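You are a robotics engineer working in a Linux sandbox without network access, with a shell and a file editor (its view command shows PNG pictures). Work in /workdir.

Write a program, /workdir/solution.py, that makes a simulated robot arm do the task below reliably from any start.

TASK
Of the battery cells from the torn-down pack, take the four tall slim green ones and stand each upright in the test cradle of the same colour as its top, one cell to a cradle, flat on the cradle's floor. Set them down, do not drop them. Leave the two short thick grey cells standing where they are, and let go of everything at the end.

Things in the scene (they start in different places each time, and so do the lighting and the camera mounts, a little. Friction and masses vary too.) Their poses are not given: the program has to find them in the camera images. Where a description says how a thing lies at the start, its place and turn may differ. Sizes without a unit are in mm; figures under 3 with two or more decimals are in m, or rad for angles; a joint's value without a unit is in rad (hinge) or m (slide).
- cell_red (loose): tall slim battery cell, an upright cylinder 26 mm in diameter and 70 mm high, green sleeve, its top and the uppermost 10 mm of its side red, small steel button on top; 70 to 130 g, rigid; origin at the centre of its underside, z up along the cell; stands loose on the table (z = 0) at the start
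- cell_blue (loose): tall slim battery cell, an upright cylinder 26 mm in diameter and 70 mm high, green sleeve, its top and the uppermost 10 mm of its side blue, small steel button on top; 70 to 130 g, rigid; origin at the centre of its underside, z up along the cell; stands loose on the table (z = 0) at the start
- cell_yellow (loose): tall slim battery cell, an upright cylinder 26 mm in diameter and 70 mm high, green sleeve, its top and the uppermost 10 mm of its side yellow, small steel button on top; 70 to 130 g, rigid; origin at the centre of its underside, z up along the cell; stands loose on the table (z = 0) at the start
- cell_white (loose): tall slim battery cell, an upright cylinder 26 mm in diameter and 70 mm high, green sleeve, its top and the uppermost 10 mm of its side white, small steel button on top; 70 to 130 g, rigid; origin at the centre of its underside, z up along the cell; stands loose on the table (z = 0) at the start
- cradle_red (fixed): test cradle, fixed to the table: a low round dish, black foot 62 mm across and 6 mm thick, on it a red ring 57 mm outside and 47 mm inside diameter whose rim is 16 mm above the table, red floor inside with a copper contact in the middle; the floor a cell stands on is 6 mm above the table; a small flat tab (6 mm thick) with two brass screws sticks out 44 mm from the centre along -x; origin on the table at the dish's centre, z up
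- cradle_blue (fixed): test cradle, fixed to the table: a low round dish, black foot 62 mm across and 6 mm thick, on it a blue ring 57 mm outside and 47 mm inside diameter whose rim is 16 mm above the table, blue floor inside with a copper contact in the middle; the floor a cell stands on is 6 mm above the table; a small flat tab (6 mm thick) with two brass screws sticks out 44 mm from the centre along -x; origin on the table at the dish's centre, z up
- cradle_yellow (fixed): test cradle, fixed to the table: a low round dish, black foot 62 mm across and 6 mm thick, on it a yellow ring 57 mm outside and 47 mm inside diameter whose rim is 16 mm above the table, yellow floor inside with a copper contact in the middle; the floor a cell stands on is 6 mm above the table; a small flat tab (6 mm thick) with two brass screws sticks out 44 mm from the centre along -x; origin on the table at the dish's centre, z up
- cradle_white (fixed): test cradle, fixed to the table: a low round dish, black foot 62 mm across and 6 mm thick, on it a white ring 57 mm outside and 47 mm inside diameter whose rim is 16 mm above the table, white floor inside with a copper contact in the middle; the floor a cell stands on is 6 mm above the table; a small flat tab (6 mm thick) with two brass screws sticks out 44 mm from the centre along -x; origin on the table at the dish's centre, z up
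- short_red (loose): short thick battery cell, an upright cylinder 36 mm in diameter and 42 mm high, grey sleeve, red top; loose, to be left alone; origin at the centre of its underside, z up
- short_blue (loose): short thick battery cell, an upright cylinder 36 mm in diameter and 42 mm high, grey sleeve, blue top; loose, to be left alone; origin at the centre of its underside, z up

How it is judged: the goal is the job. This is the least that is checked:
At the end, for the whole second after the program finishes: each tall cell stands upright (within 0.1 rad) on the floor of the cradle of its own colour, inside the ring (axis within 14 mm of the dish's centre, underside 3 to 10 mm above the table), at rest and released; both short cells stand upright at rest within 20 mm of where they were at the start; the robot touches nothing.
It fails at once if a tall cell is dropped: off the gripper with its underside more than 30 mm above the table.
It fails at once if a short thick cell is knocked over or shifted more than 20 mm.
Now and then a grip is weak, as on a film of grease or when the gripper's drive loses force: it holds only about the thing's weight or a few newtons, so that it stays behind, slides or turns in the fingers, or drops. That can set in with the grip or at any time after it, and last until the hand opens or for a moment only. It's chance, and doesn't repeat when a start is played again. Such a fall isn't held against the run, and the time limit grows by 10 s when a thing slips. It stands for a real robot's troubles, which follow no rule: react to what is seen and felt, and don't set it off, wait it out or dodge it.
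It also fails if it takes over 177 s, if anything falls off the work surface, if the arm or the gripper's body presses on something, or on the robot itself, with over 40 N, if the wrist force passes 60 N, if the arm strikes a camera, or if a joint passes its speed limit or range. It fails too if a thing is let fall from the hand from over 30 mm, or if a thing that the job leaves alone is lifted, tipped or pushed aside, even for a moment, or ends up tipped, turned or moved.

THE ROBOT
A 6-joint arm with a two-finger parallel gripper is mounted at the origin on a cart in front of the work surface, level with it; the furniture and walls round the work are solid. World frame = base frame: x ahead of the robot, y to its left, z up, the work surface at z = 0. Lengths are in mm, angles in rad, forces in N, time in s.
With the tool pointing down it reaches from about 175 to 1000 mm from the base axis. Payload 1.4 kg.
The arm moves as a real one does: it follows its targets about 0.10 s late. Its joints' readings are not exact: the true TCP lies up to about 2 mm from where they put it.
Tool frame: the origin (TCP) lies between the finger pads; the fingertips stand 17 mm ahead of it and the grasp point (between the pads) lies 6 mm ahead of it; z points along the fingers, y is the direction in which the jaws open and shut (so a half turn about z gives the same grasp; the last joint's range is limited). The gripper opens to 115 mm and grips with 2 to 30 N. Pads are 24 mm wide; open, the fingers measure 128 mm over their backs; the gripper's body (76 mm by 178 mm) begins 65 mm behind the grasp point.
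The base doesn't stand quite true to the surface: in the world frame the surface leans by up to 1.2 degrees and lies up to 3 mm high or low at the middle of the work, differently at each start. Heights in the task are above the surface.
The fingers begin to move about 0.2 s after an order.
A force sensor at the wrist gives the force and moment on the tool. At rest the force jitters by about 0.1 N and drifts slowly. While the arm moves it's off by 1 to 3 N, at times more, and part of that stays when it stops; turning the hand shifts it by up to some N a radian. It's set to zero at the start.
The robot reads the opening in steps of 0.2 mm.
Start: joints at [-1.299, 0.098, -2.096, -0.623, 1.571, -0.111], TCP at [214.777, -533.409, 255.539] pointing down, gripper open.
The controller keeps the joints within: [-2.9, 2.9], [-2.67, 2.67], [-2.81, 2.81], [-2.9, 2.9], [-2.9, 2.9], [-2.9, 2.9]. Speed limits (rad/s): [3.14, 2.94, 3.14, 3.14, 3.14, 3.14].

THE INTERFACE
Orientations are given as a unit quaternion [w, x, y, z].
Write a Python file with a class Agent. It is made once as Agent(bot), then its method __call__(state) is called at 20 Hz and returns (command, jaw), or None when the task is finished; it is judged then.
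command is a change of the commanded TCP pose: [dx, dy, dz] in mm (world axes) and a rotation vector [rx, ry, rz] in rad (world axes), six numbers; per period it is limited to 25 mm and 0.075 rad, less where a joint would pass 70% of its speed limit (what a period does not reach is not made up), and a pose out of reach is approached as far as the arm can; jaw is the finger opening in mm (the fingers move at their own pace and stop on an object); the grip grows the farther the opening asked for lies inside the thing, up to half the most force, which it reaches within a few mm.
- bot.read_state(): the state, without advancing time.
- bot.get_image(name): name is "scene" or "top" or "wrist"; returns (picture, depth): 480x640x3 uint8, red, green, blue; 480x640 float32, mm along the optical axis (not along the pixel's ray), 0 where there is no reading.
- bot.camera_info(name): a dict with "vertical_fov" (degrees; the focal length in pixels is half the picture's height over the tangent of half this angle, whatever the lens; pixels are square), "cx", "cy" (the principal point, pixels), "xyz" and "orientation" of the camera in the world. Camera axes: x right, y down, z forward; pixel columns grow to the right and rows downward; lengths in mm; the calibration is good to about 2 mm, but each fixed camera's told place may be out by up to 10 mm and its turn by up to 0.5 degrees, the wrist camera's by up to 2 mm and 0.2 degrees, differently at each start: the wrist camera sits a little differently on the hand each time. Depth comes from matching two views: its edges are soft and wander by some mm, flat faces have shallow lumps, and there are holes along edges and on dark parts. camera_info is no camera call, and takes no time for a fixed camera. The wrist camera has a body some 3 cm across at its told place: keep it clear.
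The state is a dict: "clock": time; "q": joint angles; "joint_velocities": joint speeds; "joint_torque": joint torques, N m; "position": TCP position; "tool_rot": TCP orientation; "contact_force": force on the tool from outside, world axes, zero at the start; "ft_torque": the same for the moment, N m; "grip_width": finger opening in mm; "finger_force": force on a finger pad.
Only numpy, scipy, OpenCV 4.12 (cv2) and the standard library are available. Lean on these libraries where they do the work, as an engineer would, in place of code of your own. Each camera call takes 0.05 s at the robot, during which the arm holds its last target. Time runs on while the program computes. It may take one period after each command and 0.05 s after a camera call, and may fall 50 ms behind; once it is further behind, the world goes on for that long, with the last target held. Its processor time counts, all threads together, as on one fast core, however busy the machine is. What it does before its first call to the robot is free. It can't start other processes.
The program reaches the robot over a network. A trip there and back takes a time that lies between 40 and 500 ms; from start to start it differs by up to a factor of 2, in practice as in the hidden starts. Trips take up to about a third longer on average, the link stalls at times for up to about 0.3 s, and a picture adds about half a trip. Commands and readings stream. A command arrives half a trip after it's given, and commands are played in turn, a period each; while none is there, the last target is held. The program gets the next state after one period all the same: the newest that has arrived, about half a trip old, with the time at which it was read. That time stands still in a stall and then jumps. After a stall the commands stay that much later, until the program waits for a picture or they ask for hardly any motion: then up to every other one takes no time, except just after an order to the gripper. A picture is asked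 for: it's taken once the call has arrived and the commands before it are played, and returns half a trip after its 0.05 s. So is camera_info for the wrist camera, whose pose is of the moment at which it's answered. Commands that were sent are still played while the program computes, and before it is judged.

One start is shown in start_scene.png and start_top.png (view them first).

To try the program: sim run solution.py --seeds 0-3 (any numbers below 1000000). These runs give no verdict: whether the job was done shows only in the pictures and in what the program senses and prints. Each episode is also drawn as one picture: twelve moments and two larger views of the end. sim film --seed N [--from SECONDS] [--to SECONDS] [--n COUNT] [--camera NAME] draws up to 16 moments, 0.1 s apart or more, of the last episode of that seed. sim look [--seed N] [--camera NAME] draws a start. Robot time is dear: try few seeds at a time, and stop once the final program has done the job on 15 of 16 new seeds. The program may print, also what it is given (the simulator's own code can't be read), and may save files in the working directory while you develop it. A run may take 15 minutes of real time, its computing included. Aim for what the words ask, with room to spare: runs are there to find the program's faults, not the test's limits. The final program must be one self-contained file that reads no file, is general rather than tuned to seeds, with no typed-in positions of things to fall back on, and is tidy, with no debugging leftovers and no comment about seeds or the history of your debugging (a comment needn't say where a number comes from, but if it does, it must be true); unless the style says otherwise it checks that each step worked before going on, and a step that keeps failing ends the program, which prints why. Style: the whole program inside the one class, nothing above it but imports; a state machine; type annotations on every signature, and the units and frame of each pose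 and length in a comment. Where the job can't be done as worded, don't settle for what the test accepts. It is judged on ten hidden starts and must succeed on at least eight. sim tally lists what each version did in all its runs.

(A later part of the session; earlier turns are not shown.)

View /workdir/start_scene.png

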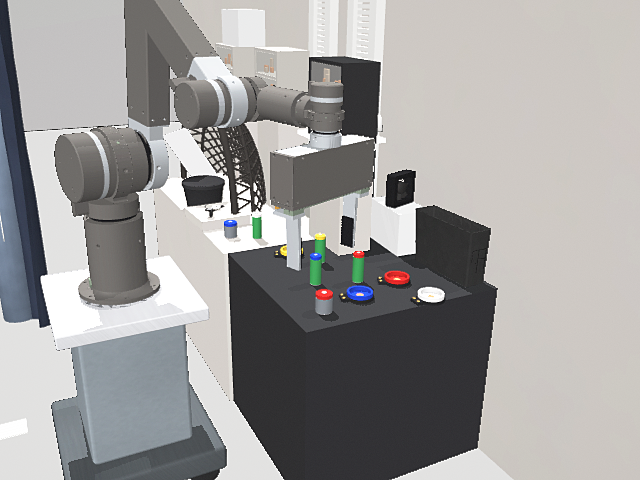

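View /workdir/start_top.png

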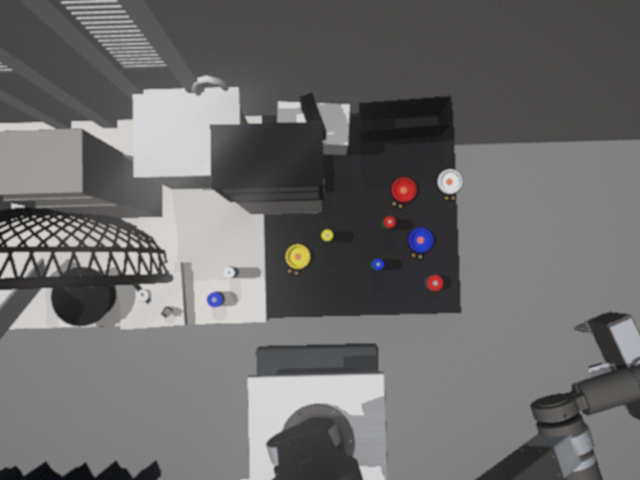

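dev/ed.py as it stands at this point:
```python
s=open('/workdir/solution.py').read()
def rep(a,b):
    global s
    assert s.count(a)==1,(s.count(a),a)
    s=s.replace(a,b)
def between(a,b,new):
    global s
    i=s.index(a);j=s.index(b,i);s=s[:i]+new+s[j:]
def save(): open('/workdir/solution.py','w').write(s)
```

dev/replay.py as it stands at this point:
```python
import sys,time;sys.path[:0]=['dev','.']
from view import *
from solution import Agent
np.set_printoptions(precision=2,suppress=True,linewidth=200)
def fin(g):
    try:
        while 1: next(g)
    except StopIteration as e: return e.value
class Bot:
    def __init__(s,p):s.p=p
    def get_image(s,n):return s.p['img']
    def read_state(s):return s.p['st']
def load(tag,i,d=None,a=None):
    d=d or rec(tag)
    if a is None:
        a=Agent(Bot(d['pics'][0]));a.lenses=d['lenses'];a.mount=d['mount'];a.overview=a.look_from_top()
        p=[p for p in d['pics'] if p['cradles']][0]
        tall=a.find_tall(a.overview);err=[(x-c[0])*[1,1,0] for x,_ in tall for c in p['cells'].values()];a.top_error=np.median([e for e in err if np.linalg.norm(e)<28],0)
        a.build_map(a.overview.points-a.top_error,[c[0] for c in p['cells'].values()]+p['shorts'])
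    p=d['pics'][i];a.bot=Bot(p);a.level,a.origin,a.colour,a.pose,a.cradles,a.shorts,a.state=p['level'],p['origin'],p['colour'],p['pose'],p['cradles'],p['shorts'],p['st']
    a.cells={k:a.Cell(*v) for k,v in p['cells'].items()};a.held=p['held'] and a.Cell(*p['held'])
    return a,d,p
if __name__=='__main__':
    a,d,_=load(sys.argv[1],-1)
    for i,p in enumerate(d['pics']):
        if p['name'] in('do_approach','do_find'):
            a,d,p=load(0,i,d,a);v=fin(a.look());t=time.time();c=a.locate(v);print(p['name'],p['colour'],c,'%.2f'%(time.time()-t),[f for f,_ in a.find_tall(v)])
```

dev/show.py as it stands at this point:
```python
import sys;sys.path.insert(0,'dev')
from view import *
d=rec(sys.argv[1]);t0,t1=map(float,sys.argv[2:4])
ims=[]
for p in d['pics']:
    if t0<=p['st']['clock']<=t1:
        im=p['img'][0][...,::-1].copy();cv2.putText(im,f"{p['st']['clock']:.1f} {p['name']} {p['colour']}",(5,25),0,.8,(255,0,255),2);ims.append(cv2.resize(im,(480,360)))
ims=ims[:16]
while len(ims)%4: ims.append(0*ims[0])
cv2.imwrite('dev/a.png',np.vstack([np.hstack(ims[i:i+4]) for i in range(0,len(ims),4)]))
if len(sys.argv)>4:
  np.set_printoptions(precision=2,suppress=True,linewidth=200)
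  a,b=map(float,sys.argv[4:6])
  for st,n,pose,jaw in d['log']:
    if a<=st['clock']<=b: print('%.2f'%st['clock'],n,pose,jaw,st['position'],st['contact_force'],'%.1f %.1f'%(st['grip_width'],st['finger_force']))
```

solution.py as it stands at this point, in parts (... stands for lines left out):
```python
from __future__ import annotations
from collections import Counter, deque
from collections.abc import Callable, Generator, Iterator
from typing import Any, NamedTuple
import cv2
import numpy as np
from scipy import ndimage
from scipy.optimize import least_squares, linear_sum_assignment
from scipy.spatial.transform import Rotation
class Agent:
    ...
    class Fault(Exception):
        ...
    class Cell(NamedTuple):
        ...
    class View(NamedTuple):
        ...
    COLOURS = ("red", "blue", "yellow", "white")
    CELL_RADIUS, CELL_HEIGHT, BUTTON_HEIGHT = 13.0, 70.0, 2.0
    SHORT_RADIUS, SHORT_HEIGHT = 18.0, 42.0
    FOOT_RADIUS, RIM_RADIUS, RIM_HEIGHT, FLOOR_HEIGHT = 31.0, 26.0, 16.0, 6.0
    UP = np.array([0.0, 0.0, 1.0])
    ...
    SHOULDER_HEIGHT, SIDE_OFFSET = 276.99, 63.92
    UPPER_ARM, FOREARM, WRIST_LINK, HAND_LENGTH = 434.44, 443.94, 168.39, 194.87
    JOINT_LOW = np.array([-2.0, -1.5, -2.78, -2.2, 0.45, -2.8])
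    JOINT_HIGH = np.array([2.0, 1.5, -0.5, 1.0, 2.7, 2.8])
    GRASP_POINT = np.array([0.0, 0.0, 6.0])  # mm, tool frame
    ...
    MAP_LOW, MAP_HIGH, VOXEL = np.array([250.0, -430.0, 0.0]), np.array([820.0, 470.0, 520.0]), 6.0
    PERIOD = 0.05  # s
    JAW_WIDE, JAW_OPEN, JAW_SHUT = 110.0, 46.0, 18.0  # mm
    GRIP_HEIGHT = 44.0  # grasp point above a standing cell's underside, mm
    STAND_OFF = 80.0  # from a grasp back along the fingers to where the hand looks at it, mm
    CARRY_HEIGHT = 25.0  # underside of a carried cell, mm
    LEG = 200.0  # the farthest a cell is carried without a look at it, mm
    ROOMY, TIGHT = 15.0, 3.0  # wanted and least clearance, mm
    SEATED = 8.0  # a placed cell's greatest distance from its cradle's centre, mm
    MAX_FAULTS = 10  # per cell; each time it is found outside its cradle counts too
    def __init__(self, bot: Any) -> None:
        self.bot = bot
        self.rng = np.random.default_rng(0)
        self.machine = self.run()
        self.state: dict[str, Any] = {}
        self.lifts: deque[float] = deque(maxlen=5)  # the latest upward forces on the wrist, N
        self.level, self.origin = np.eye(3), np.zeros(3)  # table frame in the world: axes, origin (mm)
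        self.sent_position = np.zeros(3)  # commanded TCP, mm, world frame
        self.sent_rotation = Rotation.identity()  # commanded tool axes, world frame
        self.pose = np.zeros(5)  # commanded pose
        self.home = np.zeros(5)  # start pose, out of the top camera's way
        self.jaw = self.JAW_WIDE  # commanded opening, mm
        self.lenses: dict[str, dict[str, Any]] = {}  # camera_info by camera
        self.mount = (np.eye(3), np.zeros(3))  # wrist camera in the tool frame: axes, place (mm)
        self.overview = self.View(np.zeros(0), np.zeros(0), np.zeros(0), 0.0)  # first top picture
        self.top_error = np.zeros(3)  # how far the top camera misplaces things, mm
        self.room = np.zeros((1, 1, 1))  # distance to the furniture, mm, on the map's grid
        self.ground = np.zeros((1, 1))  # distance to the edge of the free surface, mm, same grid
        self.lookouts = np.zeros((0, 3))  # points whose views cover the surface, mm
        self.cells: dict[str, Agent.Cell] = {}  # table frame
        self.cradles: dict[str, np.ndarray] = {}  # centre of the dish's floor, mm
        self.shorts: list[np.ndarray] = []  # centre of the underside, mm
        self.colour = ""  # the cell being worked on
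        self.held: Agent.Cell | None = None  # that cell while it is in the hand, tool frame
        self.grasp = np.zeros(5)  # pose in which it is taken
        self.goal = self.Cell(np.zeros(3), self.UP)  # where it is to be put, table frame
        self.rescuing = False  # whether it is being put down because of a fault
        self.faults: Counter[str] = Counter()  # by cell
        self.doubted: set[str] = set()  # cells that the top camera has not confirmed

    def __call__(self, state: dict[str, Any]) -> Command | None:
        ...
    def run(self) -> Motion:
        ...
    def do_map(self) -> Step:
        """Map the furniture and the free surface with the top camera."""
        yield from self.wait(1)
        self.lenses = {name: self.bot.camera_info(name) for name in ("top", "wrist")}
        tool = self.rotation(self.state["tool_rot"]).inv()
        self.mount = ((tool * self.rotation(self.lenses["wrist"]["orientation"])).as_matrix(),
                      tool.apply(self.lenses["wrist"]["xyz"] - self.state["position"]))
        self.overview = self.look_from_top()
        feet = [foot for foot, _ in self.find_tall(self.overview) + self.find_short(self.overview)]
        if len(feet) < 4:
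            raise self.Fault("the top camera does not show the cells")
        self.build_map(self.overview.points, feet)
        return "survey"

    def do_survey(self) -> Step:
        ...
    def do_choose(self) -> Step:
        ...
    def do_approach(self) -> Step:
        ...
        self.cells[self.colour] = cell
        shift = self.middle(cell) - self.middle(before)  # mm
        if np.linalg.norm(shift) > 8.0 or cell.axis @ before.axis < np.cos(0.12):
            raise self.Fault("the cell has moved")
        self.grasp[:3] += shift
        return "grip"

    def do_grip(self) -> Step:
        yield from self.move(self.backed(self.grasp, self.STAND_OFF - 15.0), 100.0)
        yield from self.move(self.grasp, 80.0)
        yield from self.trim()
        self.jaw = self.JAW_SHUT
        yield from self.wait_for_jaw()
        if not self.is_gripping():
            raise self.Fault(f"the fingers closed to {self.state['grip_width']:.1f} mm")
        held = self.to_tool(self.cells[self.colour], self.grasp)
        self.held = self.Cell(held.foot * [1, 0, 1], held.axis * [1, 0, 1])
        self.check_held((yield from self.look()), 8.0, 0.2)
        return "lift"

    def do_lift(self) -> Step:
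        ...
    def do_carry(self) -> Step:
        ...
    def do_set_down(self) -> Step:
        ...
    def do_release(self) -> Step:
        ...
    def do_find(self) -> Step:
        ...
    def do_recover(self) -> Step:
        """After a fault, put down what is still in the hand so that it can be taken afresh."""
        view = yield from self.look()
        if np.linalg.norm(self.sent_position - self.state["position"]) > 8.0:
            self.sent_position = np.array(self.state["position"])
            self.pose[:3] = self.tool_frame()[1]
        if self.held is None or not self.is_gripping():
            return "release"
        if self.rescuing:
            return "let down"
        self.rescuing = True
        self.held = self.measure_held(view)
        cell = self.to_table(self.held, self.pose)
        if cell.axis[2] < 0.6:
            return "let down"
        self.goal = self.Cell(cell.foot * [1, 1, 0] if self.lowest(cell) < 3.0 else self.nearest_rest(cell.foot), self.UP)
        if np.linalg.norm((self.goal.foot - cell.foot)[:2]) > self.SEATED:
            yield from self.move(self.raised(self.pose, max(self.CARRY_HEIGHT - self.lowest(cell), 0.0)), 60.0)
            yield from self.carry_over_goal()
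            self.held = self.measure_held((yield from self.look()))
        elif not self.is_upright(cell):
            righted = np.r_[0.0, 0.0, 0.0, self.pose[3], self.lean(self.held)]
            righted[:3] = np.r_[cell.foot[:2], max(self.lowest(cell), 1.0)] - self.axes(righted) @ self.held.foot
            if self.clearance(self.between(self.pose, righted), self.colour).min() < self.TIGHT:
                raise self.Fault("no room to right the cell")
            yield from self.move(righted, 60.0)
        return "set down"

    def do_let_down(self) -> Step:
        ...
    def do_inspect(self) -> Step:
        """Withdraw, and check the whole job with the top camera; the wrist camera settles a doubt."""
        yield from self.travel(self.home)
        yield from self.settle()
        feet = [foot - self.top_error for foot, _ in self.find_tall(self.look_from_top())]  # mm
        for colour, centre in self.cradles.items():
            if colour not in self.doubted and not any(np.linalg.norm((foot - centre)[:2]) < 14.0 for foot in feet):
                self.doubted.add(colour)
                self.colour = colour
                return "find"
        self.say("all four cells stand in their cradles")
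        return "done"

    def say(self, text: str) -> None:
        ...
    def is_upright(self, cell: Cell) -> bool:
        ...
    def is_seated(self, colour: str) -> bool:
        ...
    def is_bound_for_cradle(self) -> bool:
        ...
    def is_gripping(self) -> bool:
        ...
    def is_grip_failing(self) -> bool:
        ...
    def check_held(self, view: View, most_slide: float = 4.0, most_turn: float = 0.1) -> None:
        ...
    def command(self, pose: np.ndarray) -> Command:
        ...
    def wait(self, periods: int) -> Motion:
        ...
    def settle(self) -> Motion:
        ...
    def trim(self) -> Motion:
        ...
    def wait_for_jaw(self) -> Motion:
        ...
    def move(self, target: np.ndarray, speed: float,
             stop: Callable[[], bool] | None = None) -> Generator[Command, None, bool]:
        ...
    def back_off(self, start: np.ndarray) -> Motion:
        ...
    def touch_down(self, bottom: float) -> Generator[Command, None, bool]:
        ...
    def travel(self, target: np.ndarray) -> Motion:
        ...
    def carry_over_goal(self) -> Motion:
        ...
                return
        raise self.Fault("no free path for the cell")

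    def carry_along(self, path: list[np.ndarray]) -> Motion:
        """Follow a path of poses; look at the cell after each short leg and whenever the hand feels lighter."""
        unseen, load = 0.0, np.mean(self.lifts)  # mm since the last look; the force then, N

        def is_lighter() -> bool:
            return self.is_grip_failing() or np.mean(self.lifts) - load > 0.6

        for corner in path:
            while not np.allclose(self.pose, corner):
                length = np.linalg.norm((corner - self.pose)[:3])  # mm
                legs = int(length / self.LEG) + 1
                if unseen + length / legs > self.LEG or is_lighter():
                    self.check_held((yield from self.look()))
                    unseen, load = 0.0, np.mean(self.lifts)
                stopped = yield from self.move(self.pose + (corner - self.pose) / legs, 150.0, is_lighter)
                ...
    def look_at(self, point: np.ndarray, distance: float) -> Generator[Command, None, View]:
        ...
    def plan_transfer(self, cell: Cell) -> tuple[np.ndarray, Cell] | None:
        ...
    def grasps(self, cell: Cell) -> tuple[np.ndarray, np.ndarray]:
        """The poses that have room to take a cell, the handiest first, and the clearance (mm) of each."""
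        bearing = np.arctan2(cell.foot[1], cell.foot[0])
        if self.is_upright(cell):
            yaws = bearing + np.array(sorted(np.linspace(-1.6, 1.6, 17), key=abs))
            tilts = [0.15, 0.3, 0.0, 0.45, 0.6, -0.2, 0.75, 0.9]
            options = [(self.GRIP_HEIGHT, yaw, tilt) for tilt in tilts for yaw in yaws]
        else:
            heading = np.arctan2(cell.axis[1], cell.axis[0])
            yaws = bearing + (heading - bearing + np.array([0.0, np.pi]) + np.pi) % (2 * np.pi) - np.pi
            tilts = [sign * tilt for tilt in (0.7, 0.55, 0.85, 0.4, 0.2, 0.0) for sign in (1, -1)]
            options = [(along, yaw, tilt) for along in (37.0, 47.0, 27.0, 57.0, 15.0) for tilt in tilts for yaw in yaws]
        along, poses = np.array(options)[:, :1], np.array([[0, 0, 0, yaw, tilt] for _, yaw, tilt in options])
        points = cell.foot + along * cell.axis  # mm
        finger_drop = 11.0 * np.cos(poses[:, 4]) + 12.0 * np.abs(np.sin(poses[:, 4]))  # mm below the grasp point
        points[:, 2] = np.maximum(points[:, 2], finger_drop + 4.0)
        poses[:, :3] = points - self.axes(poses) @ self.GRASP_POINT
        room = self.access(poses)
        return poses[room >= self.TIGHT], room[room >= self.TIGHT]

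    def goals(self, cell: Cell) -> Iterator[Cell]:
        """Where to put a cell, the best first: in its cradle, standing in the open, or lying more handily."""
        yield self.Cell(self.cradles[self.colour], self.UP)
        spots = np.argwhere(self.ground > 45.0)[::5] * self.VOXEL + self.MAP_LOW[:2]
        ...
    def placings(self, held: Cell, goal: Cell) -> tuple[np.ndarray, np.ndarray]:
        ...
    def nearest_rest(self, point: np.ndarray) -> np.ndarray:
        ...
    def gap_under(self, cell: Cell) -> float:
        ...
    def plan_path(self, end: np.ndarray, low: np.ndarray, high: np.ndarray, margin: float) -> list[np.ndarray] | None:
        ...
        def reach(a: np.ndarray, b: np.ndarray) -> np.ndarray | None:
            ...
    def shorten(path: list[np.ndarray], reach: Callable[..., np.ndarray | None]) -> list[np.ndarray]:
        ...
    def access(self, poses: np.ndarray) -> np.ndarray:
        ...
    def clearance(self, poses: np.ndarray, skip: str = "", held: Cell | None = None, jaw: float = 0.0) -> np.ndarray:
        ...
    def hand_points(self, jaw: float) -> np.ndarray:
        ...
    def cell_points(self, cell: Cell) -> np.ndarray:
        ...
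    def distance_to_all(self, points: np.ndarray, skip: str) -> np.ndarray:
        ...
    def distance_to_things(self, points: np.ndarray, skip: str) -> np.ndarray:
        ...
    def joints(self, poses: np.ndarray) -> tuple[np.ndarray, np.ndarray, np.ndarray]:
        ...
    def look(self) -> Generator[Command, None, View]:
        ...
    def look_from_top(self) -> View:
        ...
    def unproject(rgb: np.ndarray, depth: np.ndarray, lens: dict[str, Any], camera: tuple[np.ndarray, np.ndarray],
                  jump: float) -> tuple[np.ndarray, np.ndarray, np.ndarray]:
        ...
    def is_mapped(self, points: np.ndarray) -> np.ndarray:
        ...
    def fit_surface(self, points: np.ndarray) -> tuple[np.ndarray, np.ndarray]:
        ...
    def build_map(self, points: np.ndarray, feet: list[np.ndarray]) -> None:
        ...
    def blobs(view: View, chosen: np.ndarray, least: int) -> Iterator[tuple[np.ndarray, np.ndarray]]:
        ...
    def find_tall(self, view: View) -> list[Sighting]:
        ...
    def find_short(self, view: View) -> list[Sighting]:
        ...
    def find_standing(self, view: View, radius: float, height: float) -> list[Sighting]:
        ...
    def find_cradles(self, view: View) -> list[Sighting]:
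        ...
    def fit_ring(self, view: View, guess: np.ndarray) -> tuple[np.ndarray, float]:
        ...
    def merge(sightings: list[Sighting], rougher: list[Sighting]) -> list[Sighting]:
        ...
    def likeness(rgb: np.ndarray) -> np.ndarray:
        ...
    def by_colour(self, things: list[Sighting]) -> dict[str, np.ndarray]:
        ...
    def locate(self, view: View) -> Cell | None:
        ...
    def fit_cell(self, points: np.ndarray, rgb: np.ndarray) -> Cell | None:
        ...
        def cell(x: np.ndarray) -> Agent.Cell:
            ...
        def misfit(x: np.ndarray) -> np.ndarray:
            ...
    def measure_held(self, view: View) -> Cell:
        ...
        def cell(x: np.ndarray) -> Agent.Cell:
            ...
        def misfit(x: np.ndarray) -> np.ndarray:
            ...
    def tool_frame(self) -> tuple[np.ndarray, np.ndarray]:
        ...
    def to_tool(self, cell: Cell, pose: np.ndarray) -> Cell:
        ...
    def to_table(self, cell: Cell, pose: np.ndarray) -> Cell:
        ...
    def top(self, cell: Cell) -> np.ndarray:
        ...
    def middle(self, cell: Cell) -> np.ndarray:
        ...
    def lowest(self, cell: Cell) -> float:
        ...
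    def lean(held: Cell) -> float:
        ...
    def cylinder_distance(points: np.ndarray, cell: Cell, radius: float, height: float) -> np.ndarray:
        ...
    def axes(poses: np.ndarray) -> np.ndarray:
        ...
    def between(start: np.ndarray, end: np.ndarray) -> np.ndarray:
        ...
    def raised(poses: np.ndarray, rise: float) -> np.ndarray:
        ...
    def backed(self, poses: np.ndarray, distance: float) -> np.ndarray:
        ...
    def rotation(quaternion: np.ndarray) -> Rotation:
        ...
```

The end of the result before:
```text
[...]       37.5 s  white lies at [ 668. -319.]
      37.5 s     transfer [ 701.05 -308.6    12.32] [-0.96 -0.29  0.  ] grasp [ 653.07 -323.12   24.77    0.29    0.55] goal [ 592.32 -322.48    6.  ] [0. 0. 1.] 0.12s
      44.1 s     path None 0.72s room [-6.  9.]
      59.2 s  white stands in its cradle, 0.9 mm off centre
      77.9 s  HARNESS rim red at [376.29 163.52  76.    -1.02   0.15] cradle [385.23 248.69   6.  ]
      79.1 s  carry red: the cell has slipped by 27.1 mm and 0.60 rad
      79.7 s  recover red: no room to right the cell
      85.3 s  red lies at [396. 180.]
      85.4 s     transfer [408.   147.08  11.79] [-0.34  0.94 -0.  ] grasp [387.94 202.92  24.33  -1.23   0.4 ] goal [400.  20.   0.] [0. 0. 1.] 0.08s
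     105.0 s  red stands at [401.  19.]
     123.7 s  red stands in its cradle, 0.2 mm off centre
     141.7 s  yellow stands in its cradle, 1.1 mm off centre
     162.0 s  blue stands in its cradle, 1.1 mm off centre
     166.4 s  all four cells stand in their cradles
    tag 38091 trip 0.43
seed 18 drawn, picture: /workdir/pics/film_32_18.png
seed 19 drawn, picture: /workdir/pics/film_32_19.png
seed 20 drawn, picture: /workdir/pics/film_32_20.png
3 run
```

```bash
cd /workdir; python3 - <<'E'
import sys;sys.path.insert(0,'dev')
from ed import *
between("        finger_drop = 11.0","        return poses[room >= self.TIGHT]",'''        finger_drop = 11.0 * np.cos(poses[:, 4]) + 12.0 * np.abs(np.sin(poses[:, 4]))  # mm below the grasp point
        poses[:, :3] = points - self.axes(poses) @ self.GRASP_POINT
        variants = []
        for floor in (4.0, self.RIM_HEIGHT + 6.0):  # fingertips above the surface, or above a cradle's rim, mm
            rise = np.maximum(floor + finger_drop - points[:, 2], 0.0)  # mm
            usable = (rise < 0.55 * finger_drop) & ((rise > 0.0) | (not variants))
            variants.append((poses + np.outer(rise, [0, 0, 1, 0, 0]))[usable])
        poses = np.vstack(variants)
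        room = self.access(poses)
''')
save()
E
python3 - <<'E'
import sys;sys.path[:0]=['dev','.']
from replay import *
a,d,_=load('35856',-1);c=a.cells['blue'];t=time.time();g,r=a.grasps(c);print(c,np.c_[g,r]);print(a.plan_transfer(c),time.time()-t)
for st,n,p,j in d['log']:
    if 81<st['clock']<85: print('%.2f'%st['clock'],n,p,st['contact_force'],st['finger_force'],st['grip_width'])
E
python3 dev/show.py 35856 64 95
```

View /workdir/dev/a.png

```text
Cell(foot=array([ 579.96, -164.15,   33.89]), axis=array([ 0.96,  0.15, -0.24])) [[ 591.26 -162.37   35.46    0.16    0.55    6.13]
 [ 591.26 -162.37   35.46   -2.99   -0.55    6.13]
 [ 592.05 -162.24   35.87    0.16    0.4     6.33]
 [ 592.05 -162.24   35.87   -2.99   -0.4     6.33]
 [ 593.18 -162.07   36.23    0.16    0.2     5.95]
 [ 593.18 -162.07   36.23   -2.99   -0.2     5.95]
 [ 594.35 -161.88   36.35    0.16    0.      3.35]
 [ 594.35 -161.88   36.35   -2.99    0.      3.35]
 [ 594.35 -161.88   36.35    0.16    0.      3.35]
 [ 594.35 -161.88   36.35   -2.99    0.      3.35]
 [ 605.87 -160.07   39.      0.16    0.      6.  ]
 [ 605.87 -160.07   39.     -2.99    0.      6.  ]
 [ 605.87 -160.07   39.      0.16    0.      6.  ]
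 [ 605.87 -160.07   39.     -2.99    0.      6.  ]
 [ 591.26 -162.37   42.77    0.16    0.55   12.13]
 [ 591.26 -162.37   42.77   -2.99   -0.55   12.13]
 [ 592.05 -162.24   42.33    0.16    0.4    11.67]
 [ 592.05 -162.24   42.33   -2.99   -0.4    11.67]
 [ 593.18 -162.07   41.05    0.16    0.2    10.54]
 [ 595.53 -161.7    41.05   -2.99    0.2     6.05]
 [ 595.53 -161.7    41.05    0.16   -0.2     6.05]
 [ 593.18 -162.07   41.05   -2.99   -0.2    10.54]
 [ 594.35 -161.88   39.      0.16    0.      6.  ]
 [ 594.35 -161.88   39.     -2.99    0.      6.  ]
 [ 594.35 -161.88   39.      0.16    0.      6.  ]
 [ 594.35 -161.88   39.     -2.99    0.      6.  ]]
(array([ 605.87, -160.07,   39.  ,    0.16,    0.  ]), Cell(foot=array([421.19,  -8.85,  13.  ]), axis=array([-0.09,  1.  ,  0.  ]))) 0.8544514179229736
81.02 do_lift [436.45 -51.49  50.56   1.8    0.7 ] [-0.58 -1.57 -1.56] 14.911175072193146 25.631999999999998
81.07 do_lift [436.45 -51.49  50.56   1.8    0.7 ] [-0.82 -2.02 -1.83] 14.910841137170792 25.631999999999998
81.12 do_lift [436.45 -51.49  50.56   1.8    0.7 ] [-0.56 -1.48 -1.85] 14.911064207553864 25.631999999999998
81.17 do_lift [436.45 -51.49  50.56   1.8    0.7 ] [-0.75 -1.84 -1.63] 14.910423159599304 25.631999999999998
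81.18 do_carry [436.29 -51.6   50.67   1.8    0.7 ] [-0.89 -1.79 -1.97] 14.91126537322998 25.631999999999998
83.01 do_carry [435.59 -52.07  51.17   1.81   0.69] [-0.77 -1.78 -2.  ] 14.910548776388168 25.631999999999998
83.06 do_carry [433.95 -53.16  52.33   1.81   0.68] [-0.91 -1.71 -1.78] 14.910604655742645 25.631999999999998
83.09 do_carry [431.22 -54.99  54.27   1.81   0.65] [-0.8  -1.95 -1.91] 14.910537600517273 25.631999999999998
83.14 do_carry [427.55 -57.43  56.87   1.81   0.62] [-1.04 -1.57 -2.04] 14.910492449998856 25.631999999999998
83.21 do_carry [423.5  -60.13  59.74   1.82   0.58] [-0.85 -1.72 -1.87] 14.910540729761124 25.631999999999998
83.24 do_carry [419.84 -62.58  62.34   1.82   0.54] [-0.75 -1.65 -1.92] 14.910749942064285 25.631999999999998
83.28 do_carry [417.11 -64.4   64.28   1.82   0.52] [ 0.12 -1.13 -0.56] 15.047876089811325 25.453999999999997
83.36 do_carry [415.47 -65.5   65.44   1.83   0.5 ] [-0.91 -2.24 -2.72] 14.995135813951492 25.453999999999997
83.40 do_carry [414.76 -65.97  65.94   1.83   0.49] [-0.26 -1.76 -2.13] 14.998890459537506 25.453999999999997
83.46 do_carry [414.6  -66.08  66.05   1.83   0.49] [-0.57 -1.74 -2.44] 14.999221712350845 25.453999999999997
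83.49 do_carry [414.61 -66.07  66.08   1.83   0.49] [ 0.15 -1.53 -2.75] 14.999458193778992 25.453999999999997
83.56 do_carry [414.63 -66.02  66.19   1.83   0.49] [-0.38 -2.2  -2.47] 15.000301748514175 25.453999999999997
83.60 do_carry [414.69 -65.9   66.45   1.83   0.48] [-0.72 -0.97 -1.95] 14.998654425144196 25.453999999999997
83.66 do_carry [414.79 -65.68  66.95   1.83   0.46] [-1.03 -1.46 -1.19] 14.998952597379684 25.453999999999997
83.71 do_carry [414.94 -65.35  67.69   1.84   0.43] [-2.06 -1.42 -0.86] 14.998968243598938 25.453999999999997
83.75 do_carry [415.14 -64.92  68.65   1.84   0.39] [-1.49 -1.29 -0.66] 14.998905658721924 25.453999999999997
83.81 do_carry [415.14 -64.92  68.65   1.84   0.39] [-1.35 -1.84 -1.14] 14.998421967029572 25.453999999999997
83.86 do_carry [415.14 -64.92  68.65   1.84   0.39] [-0.99 -1.64 -1.5 ] 14.99890387058258 25.453999999999997
83.90 do_carry [415.14 -64.92  68.65   1.84   0.39] [-1.08 -1.65 -1.72] 14.99961644411087 25.453999999999997
83.94 do_carry [415.14 -64.92  68.65   1.84   0.39] [-1.09 -1.94 -1.82] 14.998315125703812 25.453999999999997
83.99 do_carry [415.14 -64.92  68.65   1.84   0.39] [-0.65 -2.3  -1.73] 14.99941349029541 25.453999999999997
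84.03 do_carry [415.14 -64.92  68.65   1.84   0.39] [-0.63 -2.12 -1.98] 14.999557882547379 25.453999999999997
84.09 do_recover [415.14 -64.92  68.65   1.84   0.39] [-0.62 -2.02 -2.02] 14.998751431703568 25.453999999999997
84.62 do_recover [415.14 -64.92  68.65   1.84   0.39] [-1.01 -1.84 -1.7 ] 14.99875858426094 25.453999999999997
84.67 do_recover [415.14 -64.92  68.65   1.84   0.39] [-0.82 -2.05 -1.38] 14.999239593744278 25.453999999999997
84.71 do_recover [415.14 -64.92  68.65   1.84   0.39] [-0.62 -1.94 -1.83] 14.999154210090637 25.453999999999997
84.78 do_recover [415.14 -64.92  68.65   1.84   0.39] [-0.97 -1.8  -1.89] 14.999739825725555 25.453999999999997
84.83 do_recover [415.14 -64.92  68.65   1.84   0.39] [-0.66 -1.75 -1.59] 14.999305307865143 25.453999999999997
84.86 do_let_down [415.14 -64.92  68.65   1.84   0.39] [-0.86 -1.87 -1.76] 14.999650865793228 25.453999999999997
```

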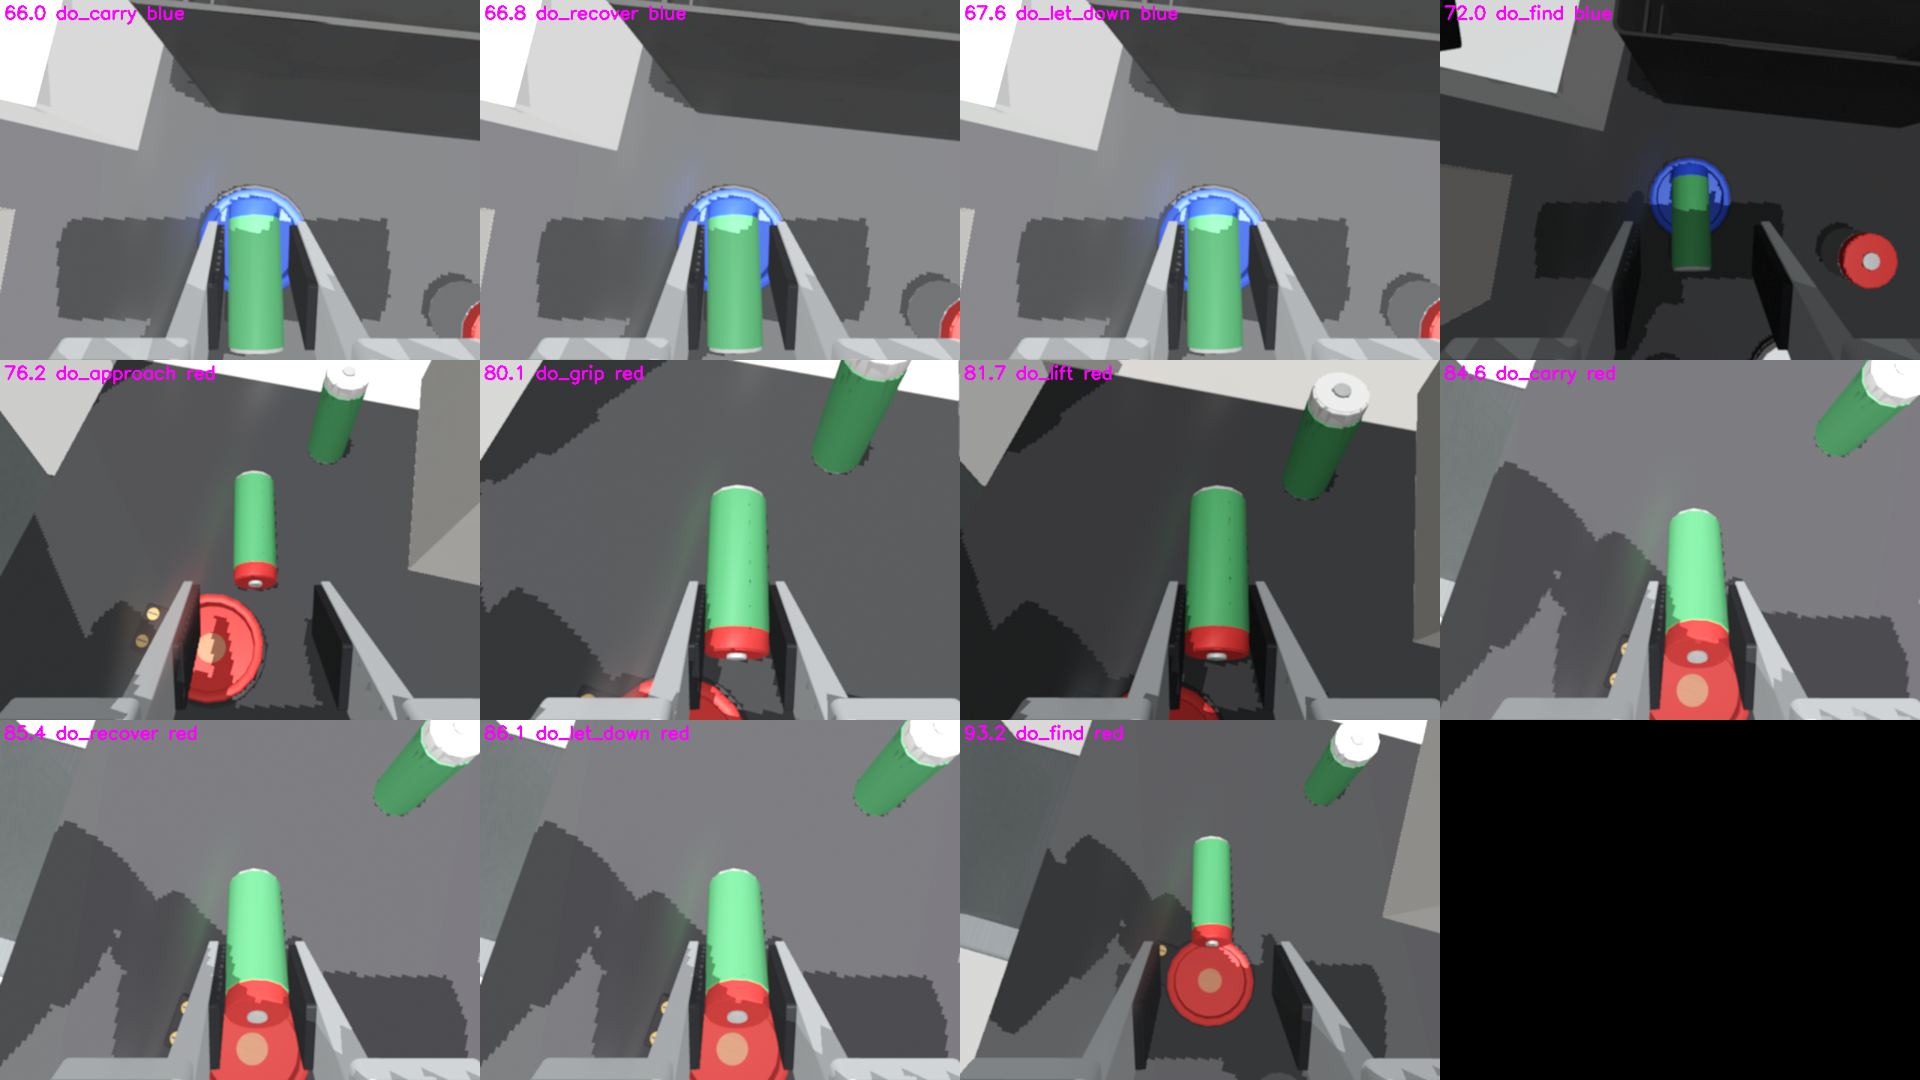

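```bash
cd /workdir; python3 - <<'E'
import sys;sys.path.insert(0,'dev')
from ed import *
rep('''        feet = [foot - self.top_error for foot, _ in self.find_tall(self.look_from_top())]  # mm
''','''        view = self.look_from_top()
        feet = [foot - self.top_error for foot, _ in self.find_tall(view)]  # mm
''')
rep('''        self.say("all four cells stand in their cradles")
''','''        shorts = [foot for foot, _ in self.find_short(view)]  # mm
        shifts = [min((np.linalg.norm((foot - start)[:2]) for foot in shorts), default=np.inf)
                  for start, _ in self.find_short(self.overview)]  # mm
        self.say(f"all four cells stand in their cradles; the short ones are {np.round(shifts, 1)} mm from their start")
''')
rep('''        self.goal = self.Cell(cell.foot * [1, 1, 0] if self.lowest(cell) < 3.0 else self.nearest_rest(cell.foot), self.UP)
''','''        rest = cell.foot * [1, 1, 0] if self.lowest(cell) < 3.0 else self.nearest_rest(cell.foot)  # mm
        self.goal = self.Cell(rest, self.UP)
''')
rep('''    def do_grip(self) -> Step:
''','''    def do_grip(self) -> Step:
        """Move in along the fingers, close them, and check the grip by feel and by sight."""
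''')
rep('''        def is_lighter() -> bool:''','''        def is_suspect() -> bool:''')
rep("or is_lighter():","or is_suspect():");rep("150.0, is_lighter)","150.0, is_suspect)")
rep("self.overview = self.View(np.zeros(0), np.zeros(0), np.zeros(0), 0.0)","self.overview: Agent.View | None = None")
save()
E
awk 'length>120{print FILENAME": "FNR": "length}' solution.py; wc -l solution.py; sim run solution.py --seeds 100-107
```

```text
1058 solution.py
seed 100: ran (91.66 s, 1.71 s of it while the program computed)
  peaks (forces smoothed over 0.04 s; joint_speed as a share of its limit): {'wrist_N': 9.93, 'joint_speed': 0.26}
  printed:
      35.6 s  red stands in its cradle, 0.9 mm off centre
      51.6 s  blue stands in its cradle, 0.7 mm off centre
      68.4 s  white stands in its cradle, 1.5 mm off centre
      87.4 s  yellow stands in its cradle, 2.6 mm off centre
      89.8 s  all four cells stand in their cradles; the short ones are [1.6 0.8] mm from their start
seed 101: ran (114.72 s, 2.08 s of it while the program computed)
  peaks (forces smoothed over 0.04 s; joint_speed as a share of its limit): {'wrist_N': 8.69, 'joint_speed': 0.23}
  printed:
      33.8 s  red stands in its cradle, 1.2 mm off centre
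      40.6 s  grip blue: the grip has given way
      46.4 s  blue stands at [ 433. -298.]
      63.3 s  blue stands in its cradle, 2.9 mm off centre
      71.4 s  lift yellow: the cell has slipped by 25.6 mm and 0.00 rad
      77.3 s  yellow stands at [ 360. -315.]
      93.6 s  yellow stands in its cradle, 2.4 mm off centre
     110.2 s  white stands in its cradle, 1.6 mm off centre
     113.0 s  all four cells stand in their cradles; the short ones are [1.3 1.6] mm from their start
seed 102: ran (85.61 s, 1.74 s of it while the program computed)
  peaks (forces smoothed over 0.04 s; joint_speed as a share of its limit): {'wrist_N': 8.39, 'joint_speed': 0.42}
  printed:
      26.5 s  yellow stands in its cradle, 1.6 mm off centre
      44.0 s  blue stands in its cradle, 1.8 mm off centre
      64.4 s  red stands in its cradle, 0.3 mm off centre
      80.8 s  white stands in its cradle, 1.9 mm off centre
      83.8 s  all four cells stand in their cradles; the short ones are [1.3 1.6] mm from their start
seed 103: ran (92.82 s, 2.55 s of it while the program computed)
  peaks (forces smoothed over 0.04 s; joint_speed as a share of its limit): {'wrist_N': 12.09, 'joint_speed': 0.41}
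  printed:
      36.1 s  red stands in its cradle, 1.9 mm off centre
      51.7 s  yellow stands in its cradle, 1.7 mm off centre
      72.1 s  white stands in its cradle, 2.1 mm off centre
      88.4 s  blue stands in its cradle, 0.5 mm off centre
      91.0 s  all four cells stand in their cradles; the short ones are [1.4 0.6] mm from their start
seed 104: ran (84.43 s, 1.85 s of it while the program computed)
  peaks (forces smoothed over 0.04 s; joint_speed as a share of its limit): {'wrist_N': 9.42, 'joint_speed': 0.28}
  printed:
      27.9 s  red stands in its cradle, 0.9 mm off centre
      43.6 s  yellow stands in its cradle, 0.9 mm off centre
      58.5 s  blue stands in its cradle, 0.9 mm off centre
      79.3 s  white stands in its cradle, 1.7 mm off centre
      82.7 s  all four cells stand in their cradles; the short ones are [1.  0.4] mm from their start
seed 105: ran (92.05 s, 2.33 s of it while the program computed)
  peaks (forces smoothed over 0.04 s; joint_speed as a share of its limit): {'wrist_N': 7.62, 'joint_speed': 0.43}
  printed:
      33.9 s  white stands in its cradle, 2.5 mm off centre
      53.3 s  red stands in its cradle, 0.4 mm off centre
      70.0 s  yellow stands in its cradle, 2.3 mm off centre
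      87.3 s  blue stands in its cradle, 1.8 mm off centre
      90.3 s  all four cells stand in their cradles; the short ones are [2.7 1.7] mm from their start
seed 106: ran (111.32 s, 3.48 s of it while the program computed)
  peaks (forces smoothed over 0.04 s; joint_speed as a share of its limit): {'wrist_N': 9.27, 'joint_speed': 0.4}
  printed:
      29.1 s  red stands in its cradle, 0.6 mm off centre
      44.9 s  blue stands in its cradle, 1.4 mm off centre
      68.7 s  white stands in its cradle, 0.9 mm off centre
      78.0 s  lift yellow: the cell has slipped by 9.6 mm and 0.00 rad
      85.0 s  yellow stands at [ 594. -198.]
     106.1 s  yellow stands in its cradle, 2.9 mm off centre
     109.5 s  all four cells stand in their cradles; the short ones are [1.9 1. ] mm from their start
seed 107: ran (115.59 s, 5.64 s of it while the program computed)
  peaks (forces smoothed over 0.04 s; joint_speed as a share of its limit): {'wrist_N': 9.44, 'joint_speed': 0.33}
  printed:
      20.4 s  carry yellow: the cell has slipped by 24.8 mm and 0.01 rad
      26.7 s  yellow stands at [382. 181.]
      50.6 s  yellow stands in its cradle, 0.5 mm off centre
      75.0 s  red stands in its cradle, 1.8 mm off centre
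      94.2 s  blue stands in its cradle, 1.3 mm off centre
     110.7 s  white stands in its cradle, 1.3 mm off centre
     113.7 s  all four cells stand in their cradles; the short ones are [1.  2.1] mm from their start
seed 100 drawn, picture: /workdir/pics/film_40_100.png
seed 101 drawn, picture: /workdir/pics/film_40_101.png
seed 102 drawn, picture: /workdir/pics/film_40_102.png
seed 103 drawn, picture: /workdir/pics/film_40_103.png
seed 104 drawn, picture: /workdir/pics/film_40_104.png
seed 105 drawn, picture: /workdir/pics/film_40_105.png
seed 106 drawn, picture: /workdir/pics/film_40_106.png
seed 107 drawn, picture: /workdir/pics/film_40_107.png
8 run
```

```bash
cd /workdir; sim run solution.py --seeds 108-115; python3 - <<'E'
import cv2,glob,numpy as np
ims=[]
for s in range(100,116):
    f=sorted(glob.glob(f'pics/film_*_{s}.png'))[-1];im=cv2.imread(f)[760:1000,720:1060];im=cv2.resize(im,(476,336),interpolation=cv2.INTER_CUBIC);cv2.putText(im,str(s),(5,25),0,.8,(255,0,255),2);ims.append(im)
cv2.imwrite('dev/a.png',np.vstack([np.hstack(ims[i:i+4]) for i in range(0,16,4)]))
E
sim tally
```

View /workdir/dev/a.png

```text
seed 108: ran (105.68 s, 2.57 s of it while the program computed)
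  peaks (forces smoothed over 0.04 s; joint_speed as a share of its limit): {'wrist_N': 10.5, 'joint_speed': 0.41}
  printed:
      17.4 s  grip white: the grip has given way
      23.2 s  white stands at [403. 202.]
      44.8 s  white stands in its cradle, 1.3 mm off centre
      61.0 s  red stands in its cradle, 1.6 mm off centre
      81.0 s  yellow stands in its cradle, 0.9 mm off centre
     101.0 s  blue stands in its cradle, 1.9 mm off centre
     103.9 s  all four cells stand in their cradles; the short ones are [0.6 1.1] mm from their start
seed 109: ran (96.11 s, 2.93 s of it while the program computed)
  peaks (forces smoothed over 0.04 s; joint_speed as a share of its limit): {'wrist_N': 8.88, 'joint_speed': 0.39}
  printed:
      31.0 s  white stands in its cradle, 3.0 mm off centre
      52.2 s  blue stands in its cradle, 2.0 mm off centre
      74.8 s  yellow stands in its cradle, 4.8 mm off centre
      91.8 s  red stands in its cradle, 2.1 mm off centre
      94.4 s  all four cells stand in their cradles; the short ones are [3.7 2. ] mm from their start
seed 110: ran (88.19 s, 1.77 s of it while the program computed)
  peaks (forces smoothed over 0.04 s; joint_speed as a share of its limit): {'wrist_N': 9.88, 'joint_speed': 0.35}
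  printed:
      28.0 s  red stands in its cradle, 1.5 mm off centre
      46.6 s  white stands in its cradle, 1.1 mm off centre
      64.6 s  blue stands in its cradle, 2.4 mm off centre
      83.3 s  yellow stands in its cradle, 2.2 mm off centre
      86.3 s  all four cells stand in their cradles; the short ones are [1.  1.7] mm from their start
seed 111: ran (83.58 s, 1.88 s of it while the program computed)
  peaks (forces smoothed over 0.04 s; joint_speed as a share of its limit): {'wrist_N': 9.07, 'joint_speed': 0.36}
  printed:
      29.7 s  red stands in its cradle, 0.5 mm off centre
      44.6 s  blue stands in its cradle, 1.3 mm off centre
      62.0 s  white stands in its cradle, 1.4 mm off centre
      79.2 s  yellow stands in its cradle, 1.1 mm off centre
      81.8 s  all four cells stand in their cradles; the short ones are [2.9 1.3] mm from their start
seed 112: ran (94.15 s, 3.02 s of it while the program computed)
  peaks (forces smoothed over 0.04 s; joint_speed as a share of its limit): {'wrist_N': 9.35, 'joint_speed': 0.38}
  printed:
      30.1 s  red stands in its cradle, 2.2 mm off centre
      48.4 s  blue stands in its cradle, 3.1 mm off centre
      72.1 s  yellow stands in its cradle, 2.3 mm off centre
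      89.6 s  white stands in its cradle, 2.7 mm off centre
      92.4 s  all four cells stand in their cradles; the short ones are [1.6 0.5] mm from their start
seed 113: ran (88.76 s, 1.87 s of it while the program computed)
  peaks (forces smoothed over 0.04 s; joint_speed as a share of its limit): {'wrist_N': 7.26, 'joint_speed': 0.41}
  printed:
      29.5 s  white stands in its cradle, 1.1 mm off centre
      48.9 s  yellow stands in its cradle, 1.5 mm off centre
      67.6 s  blue stands in its cradle, 3.3 mm off centre
      84.1 s  red stands in its cradle, 1.9 mm off centre
      87.1 s  all four cells stand in their cradles; the short ones are [0.9 0.7] mm from their start
seed 114: ran (85.65 s, 2.31 s of it while the program computed)
  peaks (forces smoothed over 0.04 s; joint_speed as a share of its limit): {'wrist_N': 7.22, 'joint_speed': 0.27}
  printed:
      33.4 s  blue stands in its cradle, 1.7 mm off centre
      48.7 s  white stands in its cradle, 1.9 mm off centre
      63.6 s  yellow stands in its cradle, 0.8 mm off centre
      79.4 s  red stands in its cradle, 2.8 mm off centre
      84.0 s  all four cells stand in their cradles; the short ones are [1.4 1.4] mm from their start
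seed 115: ran (92.43 s, 2.27 s of it while the program computed)
  peaks (forces smoothed over 0.04 s; joint_speed as a share of its limit): {'wrist_N': 9.76, 'joint_speed': 0.37}
  printed:
      37.3 s  blue stands in its cradle, 1.3 mm off centre
      54.2 s  red stands in its cradle, 1.0 mm off centre
      70.0 s  yellow stands in its cradle, 2.0 mm off centre
      87.0 s  white stands in its cradle, 0.7 mm off centre
      90.5 s  all four cells stand in their cradles; the short ones are [0.7 3.2] mm from their start
seed 108 drawn, picture: /workdir/pics/film_48_108.png
seed 109 drawn, picture: /workdir/pics/film_48_109.png
seed 110 drawn, picture: /workdir/pics/film_48_110.png
seed 111 drawn, picture: /workdir/pics/film_48_111.png
seed 112 drawn, picture: /workdir/pics/film_48_112.png
seed 113 drawn, picture: /workdir/pics/film_48_113.png
seed 114 drawn, picture: /workdir/pics/film_48_114.png
seed 115 drawn, picture: /workdir/pics/film_48_115.png
8 run
versions 1-1: 6 runs
version 2, dev/cap2.py: 1 runs, on seeds 4; peak wrist force 2 N, highest fall 0 mm, largest shift of a thing to be left alone 0 mm
version 3, dev/t.py: 1 runs, on seeds 1; peak wrist force 7 N, highest fall 0 mm, largest shift of a thing to be left alone 0 mm
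version 4, dev/t.py: 6 runs, on seeds 2-7; peak wrist force 63 N, highest fall 0 mm, largest shift of a thing to be left alone 0 mm
version 5, dev/t.py: 3 runs, on seeds 3,6-7; peak wrist force 11 N, highest fall 0 mm, largest shift of a thing to be left alone 0 mm
version 6, dev/t.py: 2 runs, on seeds 8-9; peak wrist force 16 N, highest fall 14 mm, largest shift of a thing to be left alone 0 mm
version 7, dev/t.py: 2 runs, on seeds 10-11; peak wrist force 10 N, highest fall 4 mm, largest shift of a thing to be left alone 0 mm
version 8, dev/t.py: 1 runs, on seeds 9; peak wrist force 1 N, highest fall 0 mm, largest shift of a thing to be left alone 0 mm
version 9, dev/t.py: 2 runs, on seeds 9,12; peak wrist force 12 N, highest fall 11 mm, largest shift of a thing to be left alone 0 mm
version 10, dev/t.py: 2 runs, on seeds 13-14; peak wrist force 10 N, highest fall 8 mm, largest shift of a thing to be left alone 0 mm
version 11, dev/t.py: 3 runs, on seeds 15-17; peak wrist force 21 N, highest fall 3 mm, largest shift of a thing to be left alone 0 mm
version 12, dev/t.py: 3 runs, on seeds 18-20; peak wrist force 9 N, highest fall 16 mm, largest shift of a thing to be left alone 0 mm
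version 13, solution.py as it stands: 16 runs, on seeds 100-115; peak wrist force 12 N, highest fall 0 mm, largest shift of a thing to be left alone 0 mm
```

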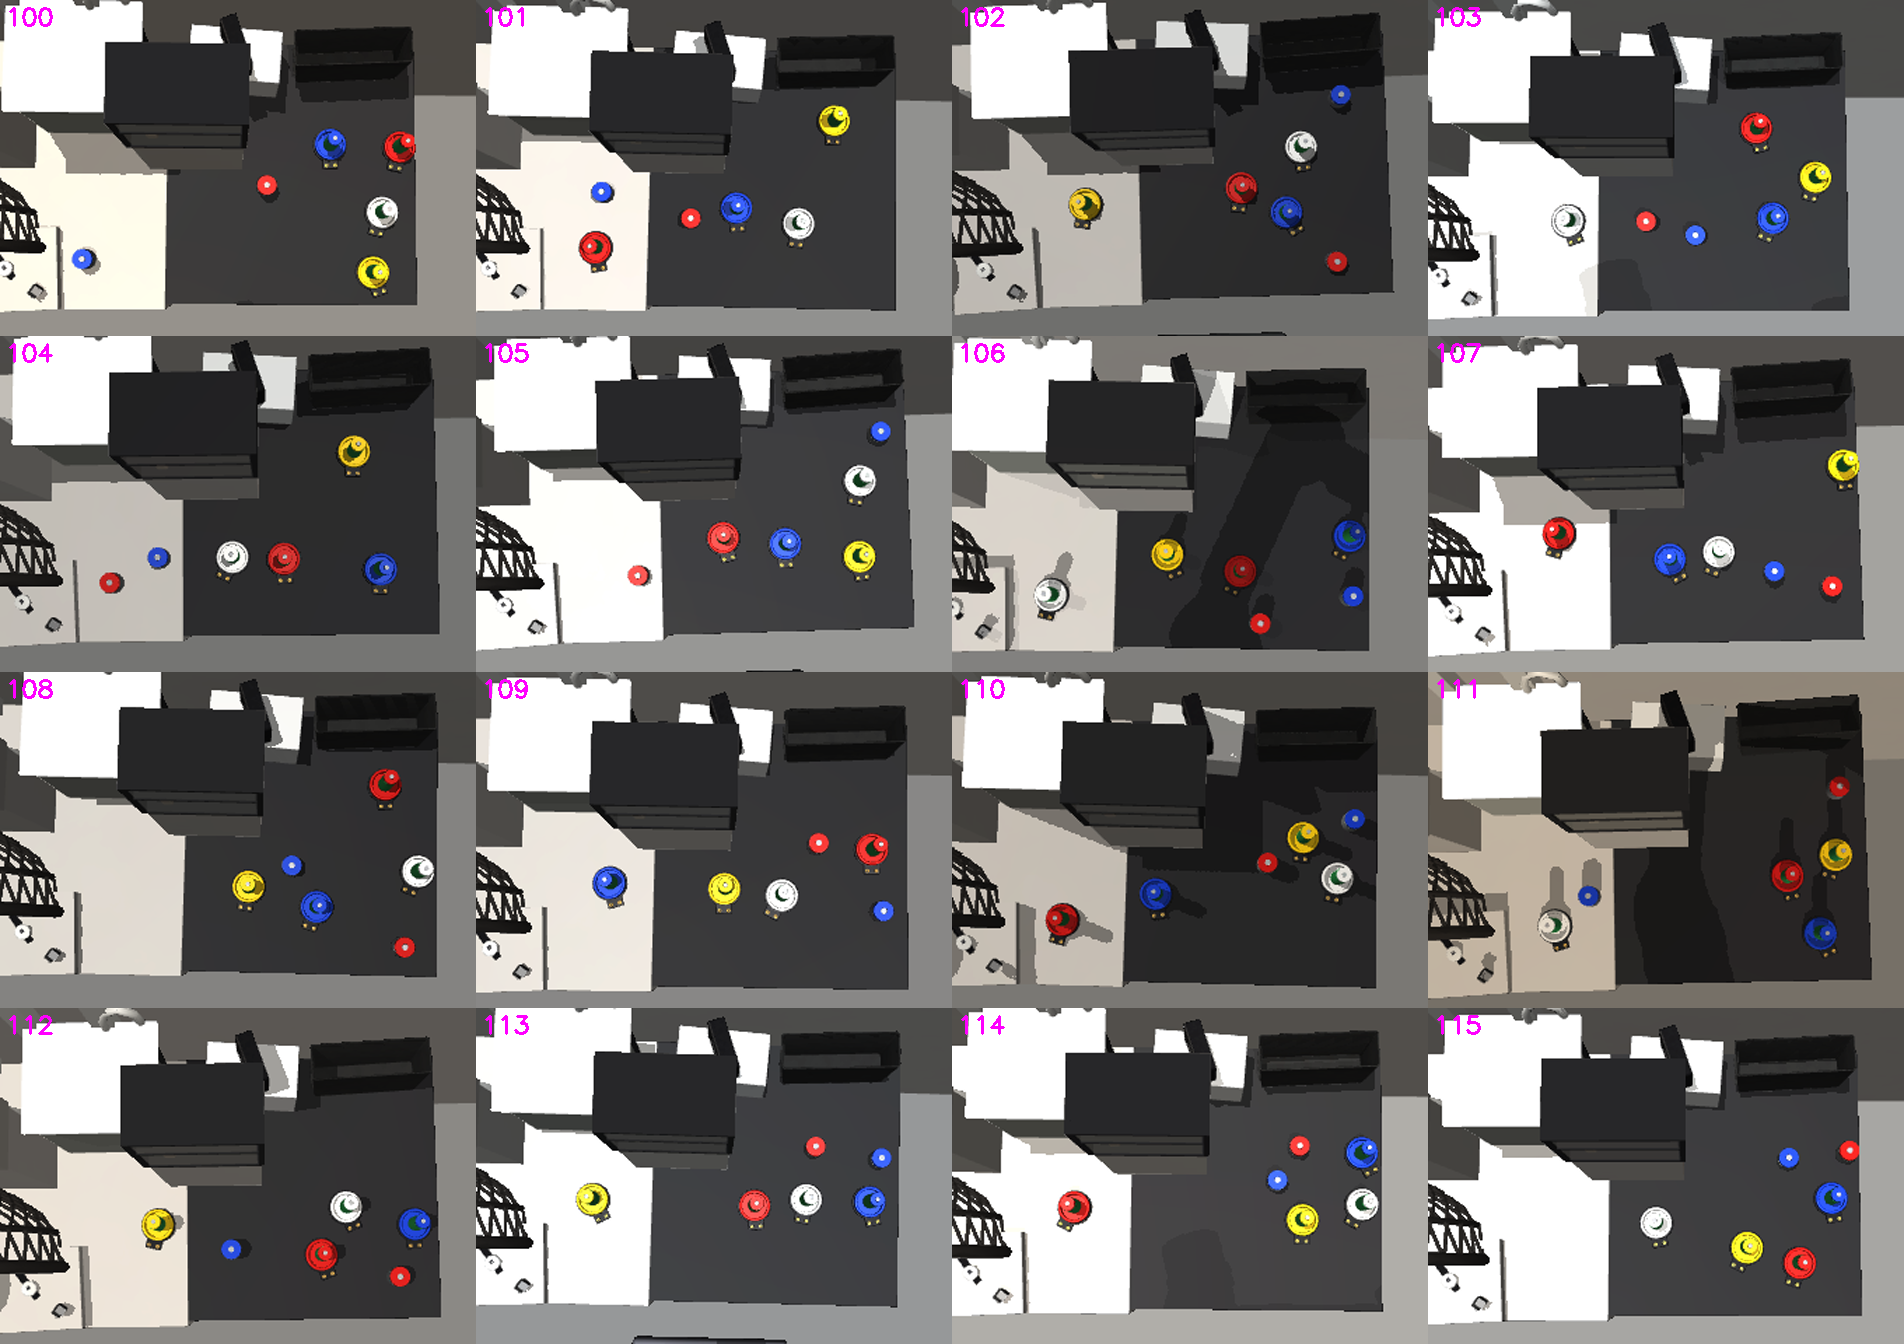

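```bash
cd /workdir; python3 - <<'E'
import ast,re
src=open('solution.py').read();t=ast.parse(src)
print([type(n).__name__ for n in t.body])
fs=[n for n in ast.walk(t) if isinstance(n,ast.FunctionDef)]
print('unannotated',[f.name for f in fs if f.returns is None or any(a.annotation is None and a.arg!='self' for a in f.args.args)])
print('unused',[w for w in {f.name for f in fs}|set(re.findall(r'\b[A-Z][A-Z_]{2,}\b',src)) if len(re.findall(r'\b'+w+r'\b',src))<2])
print(re.findall(r'(?i)seed|debug|open\(|pickle',src))
E
rm -f dev/*.pkl; rm -rf __pycache__
```

```text
['ImportFrom', 'ImportFrom', 'ImportFrom', 'ImportFrom', 'Import', 'Import', 'ImportFrom', 'ImportFrom', 'ImportFrom', 'ClassDef']
unannotated []
unused ['KMEANS_PP_CENTERS', 'RRT', 'TERM_CRITERIA_MAX_ITER', '__init__', '__call__', 'YXZ', 'MORPH_GRADIENT']
[]
```

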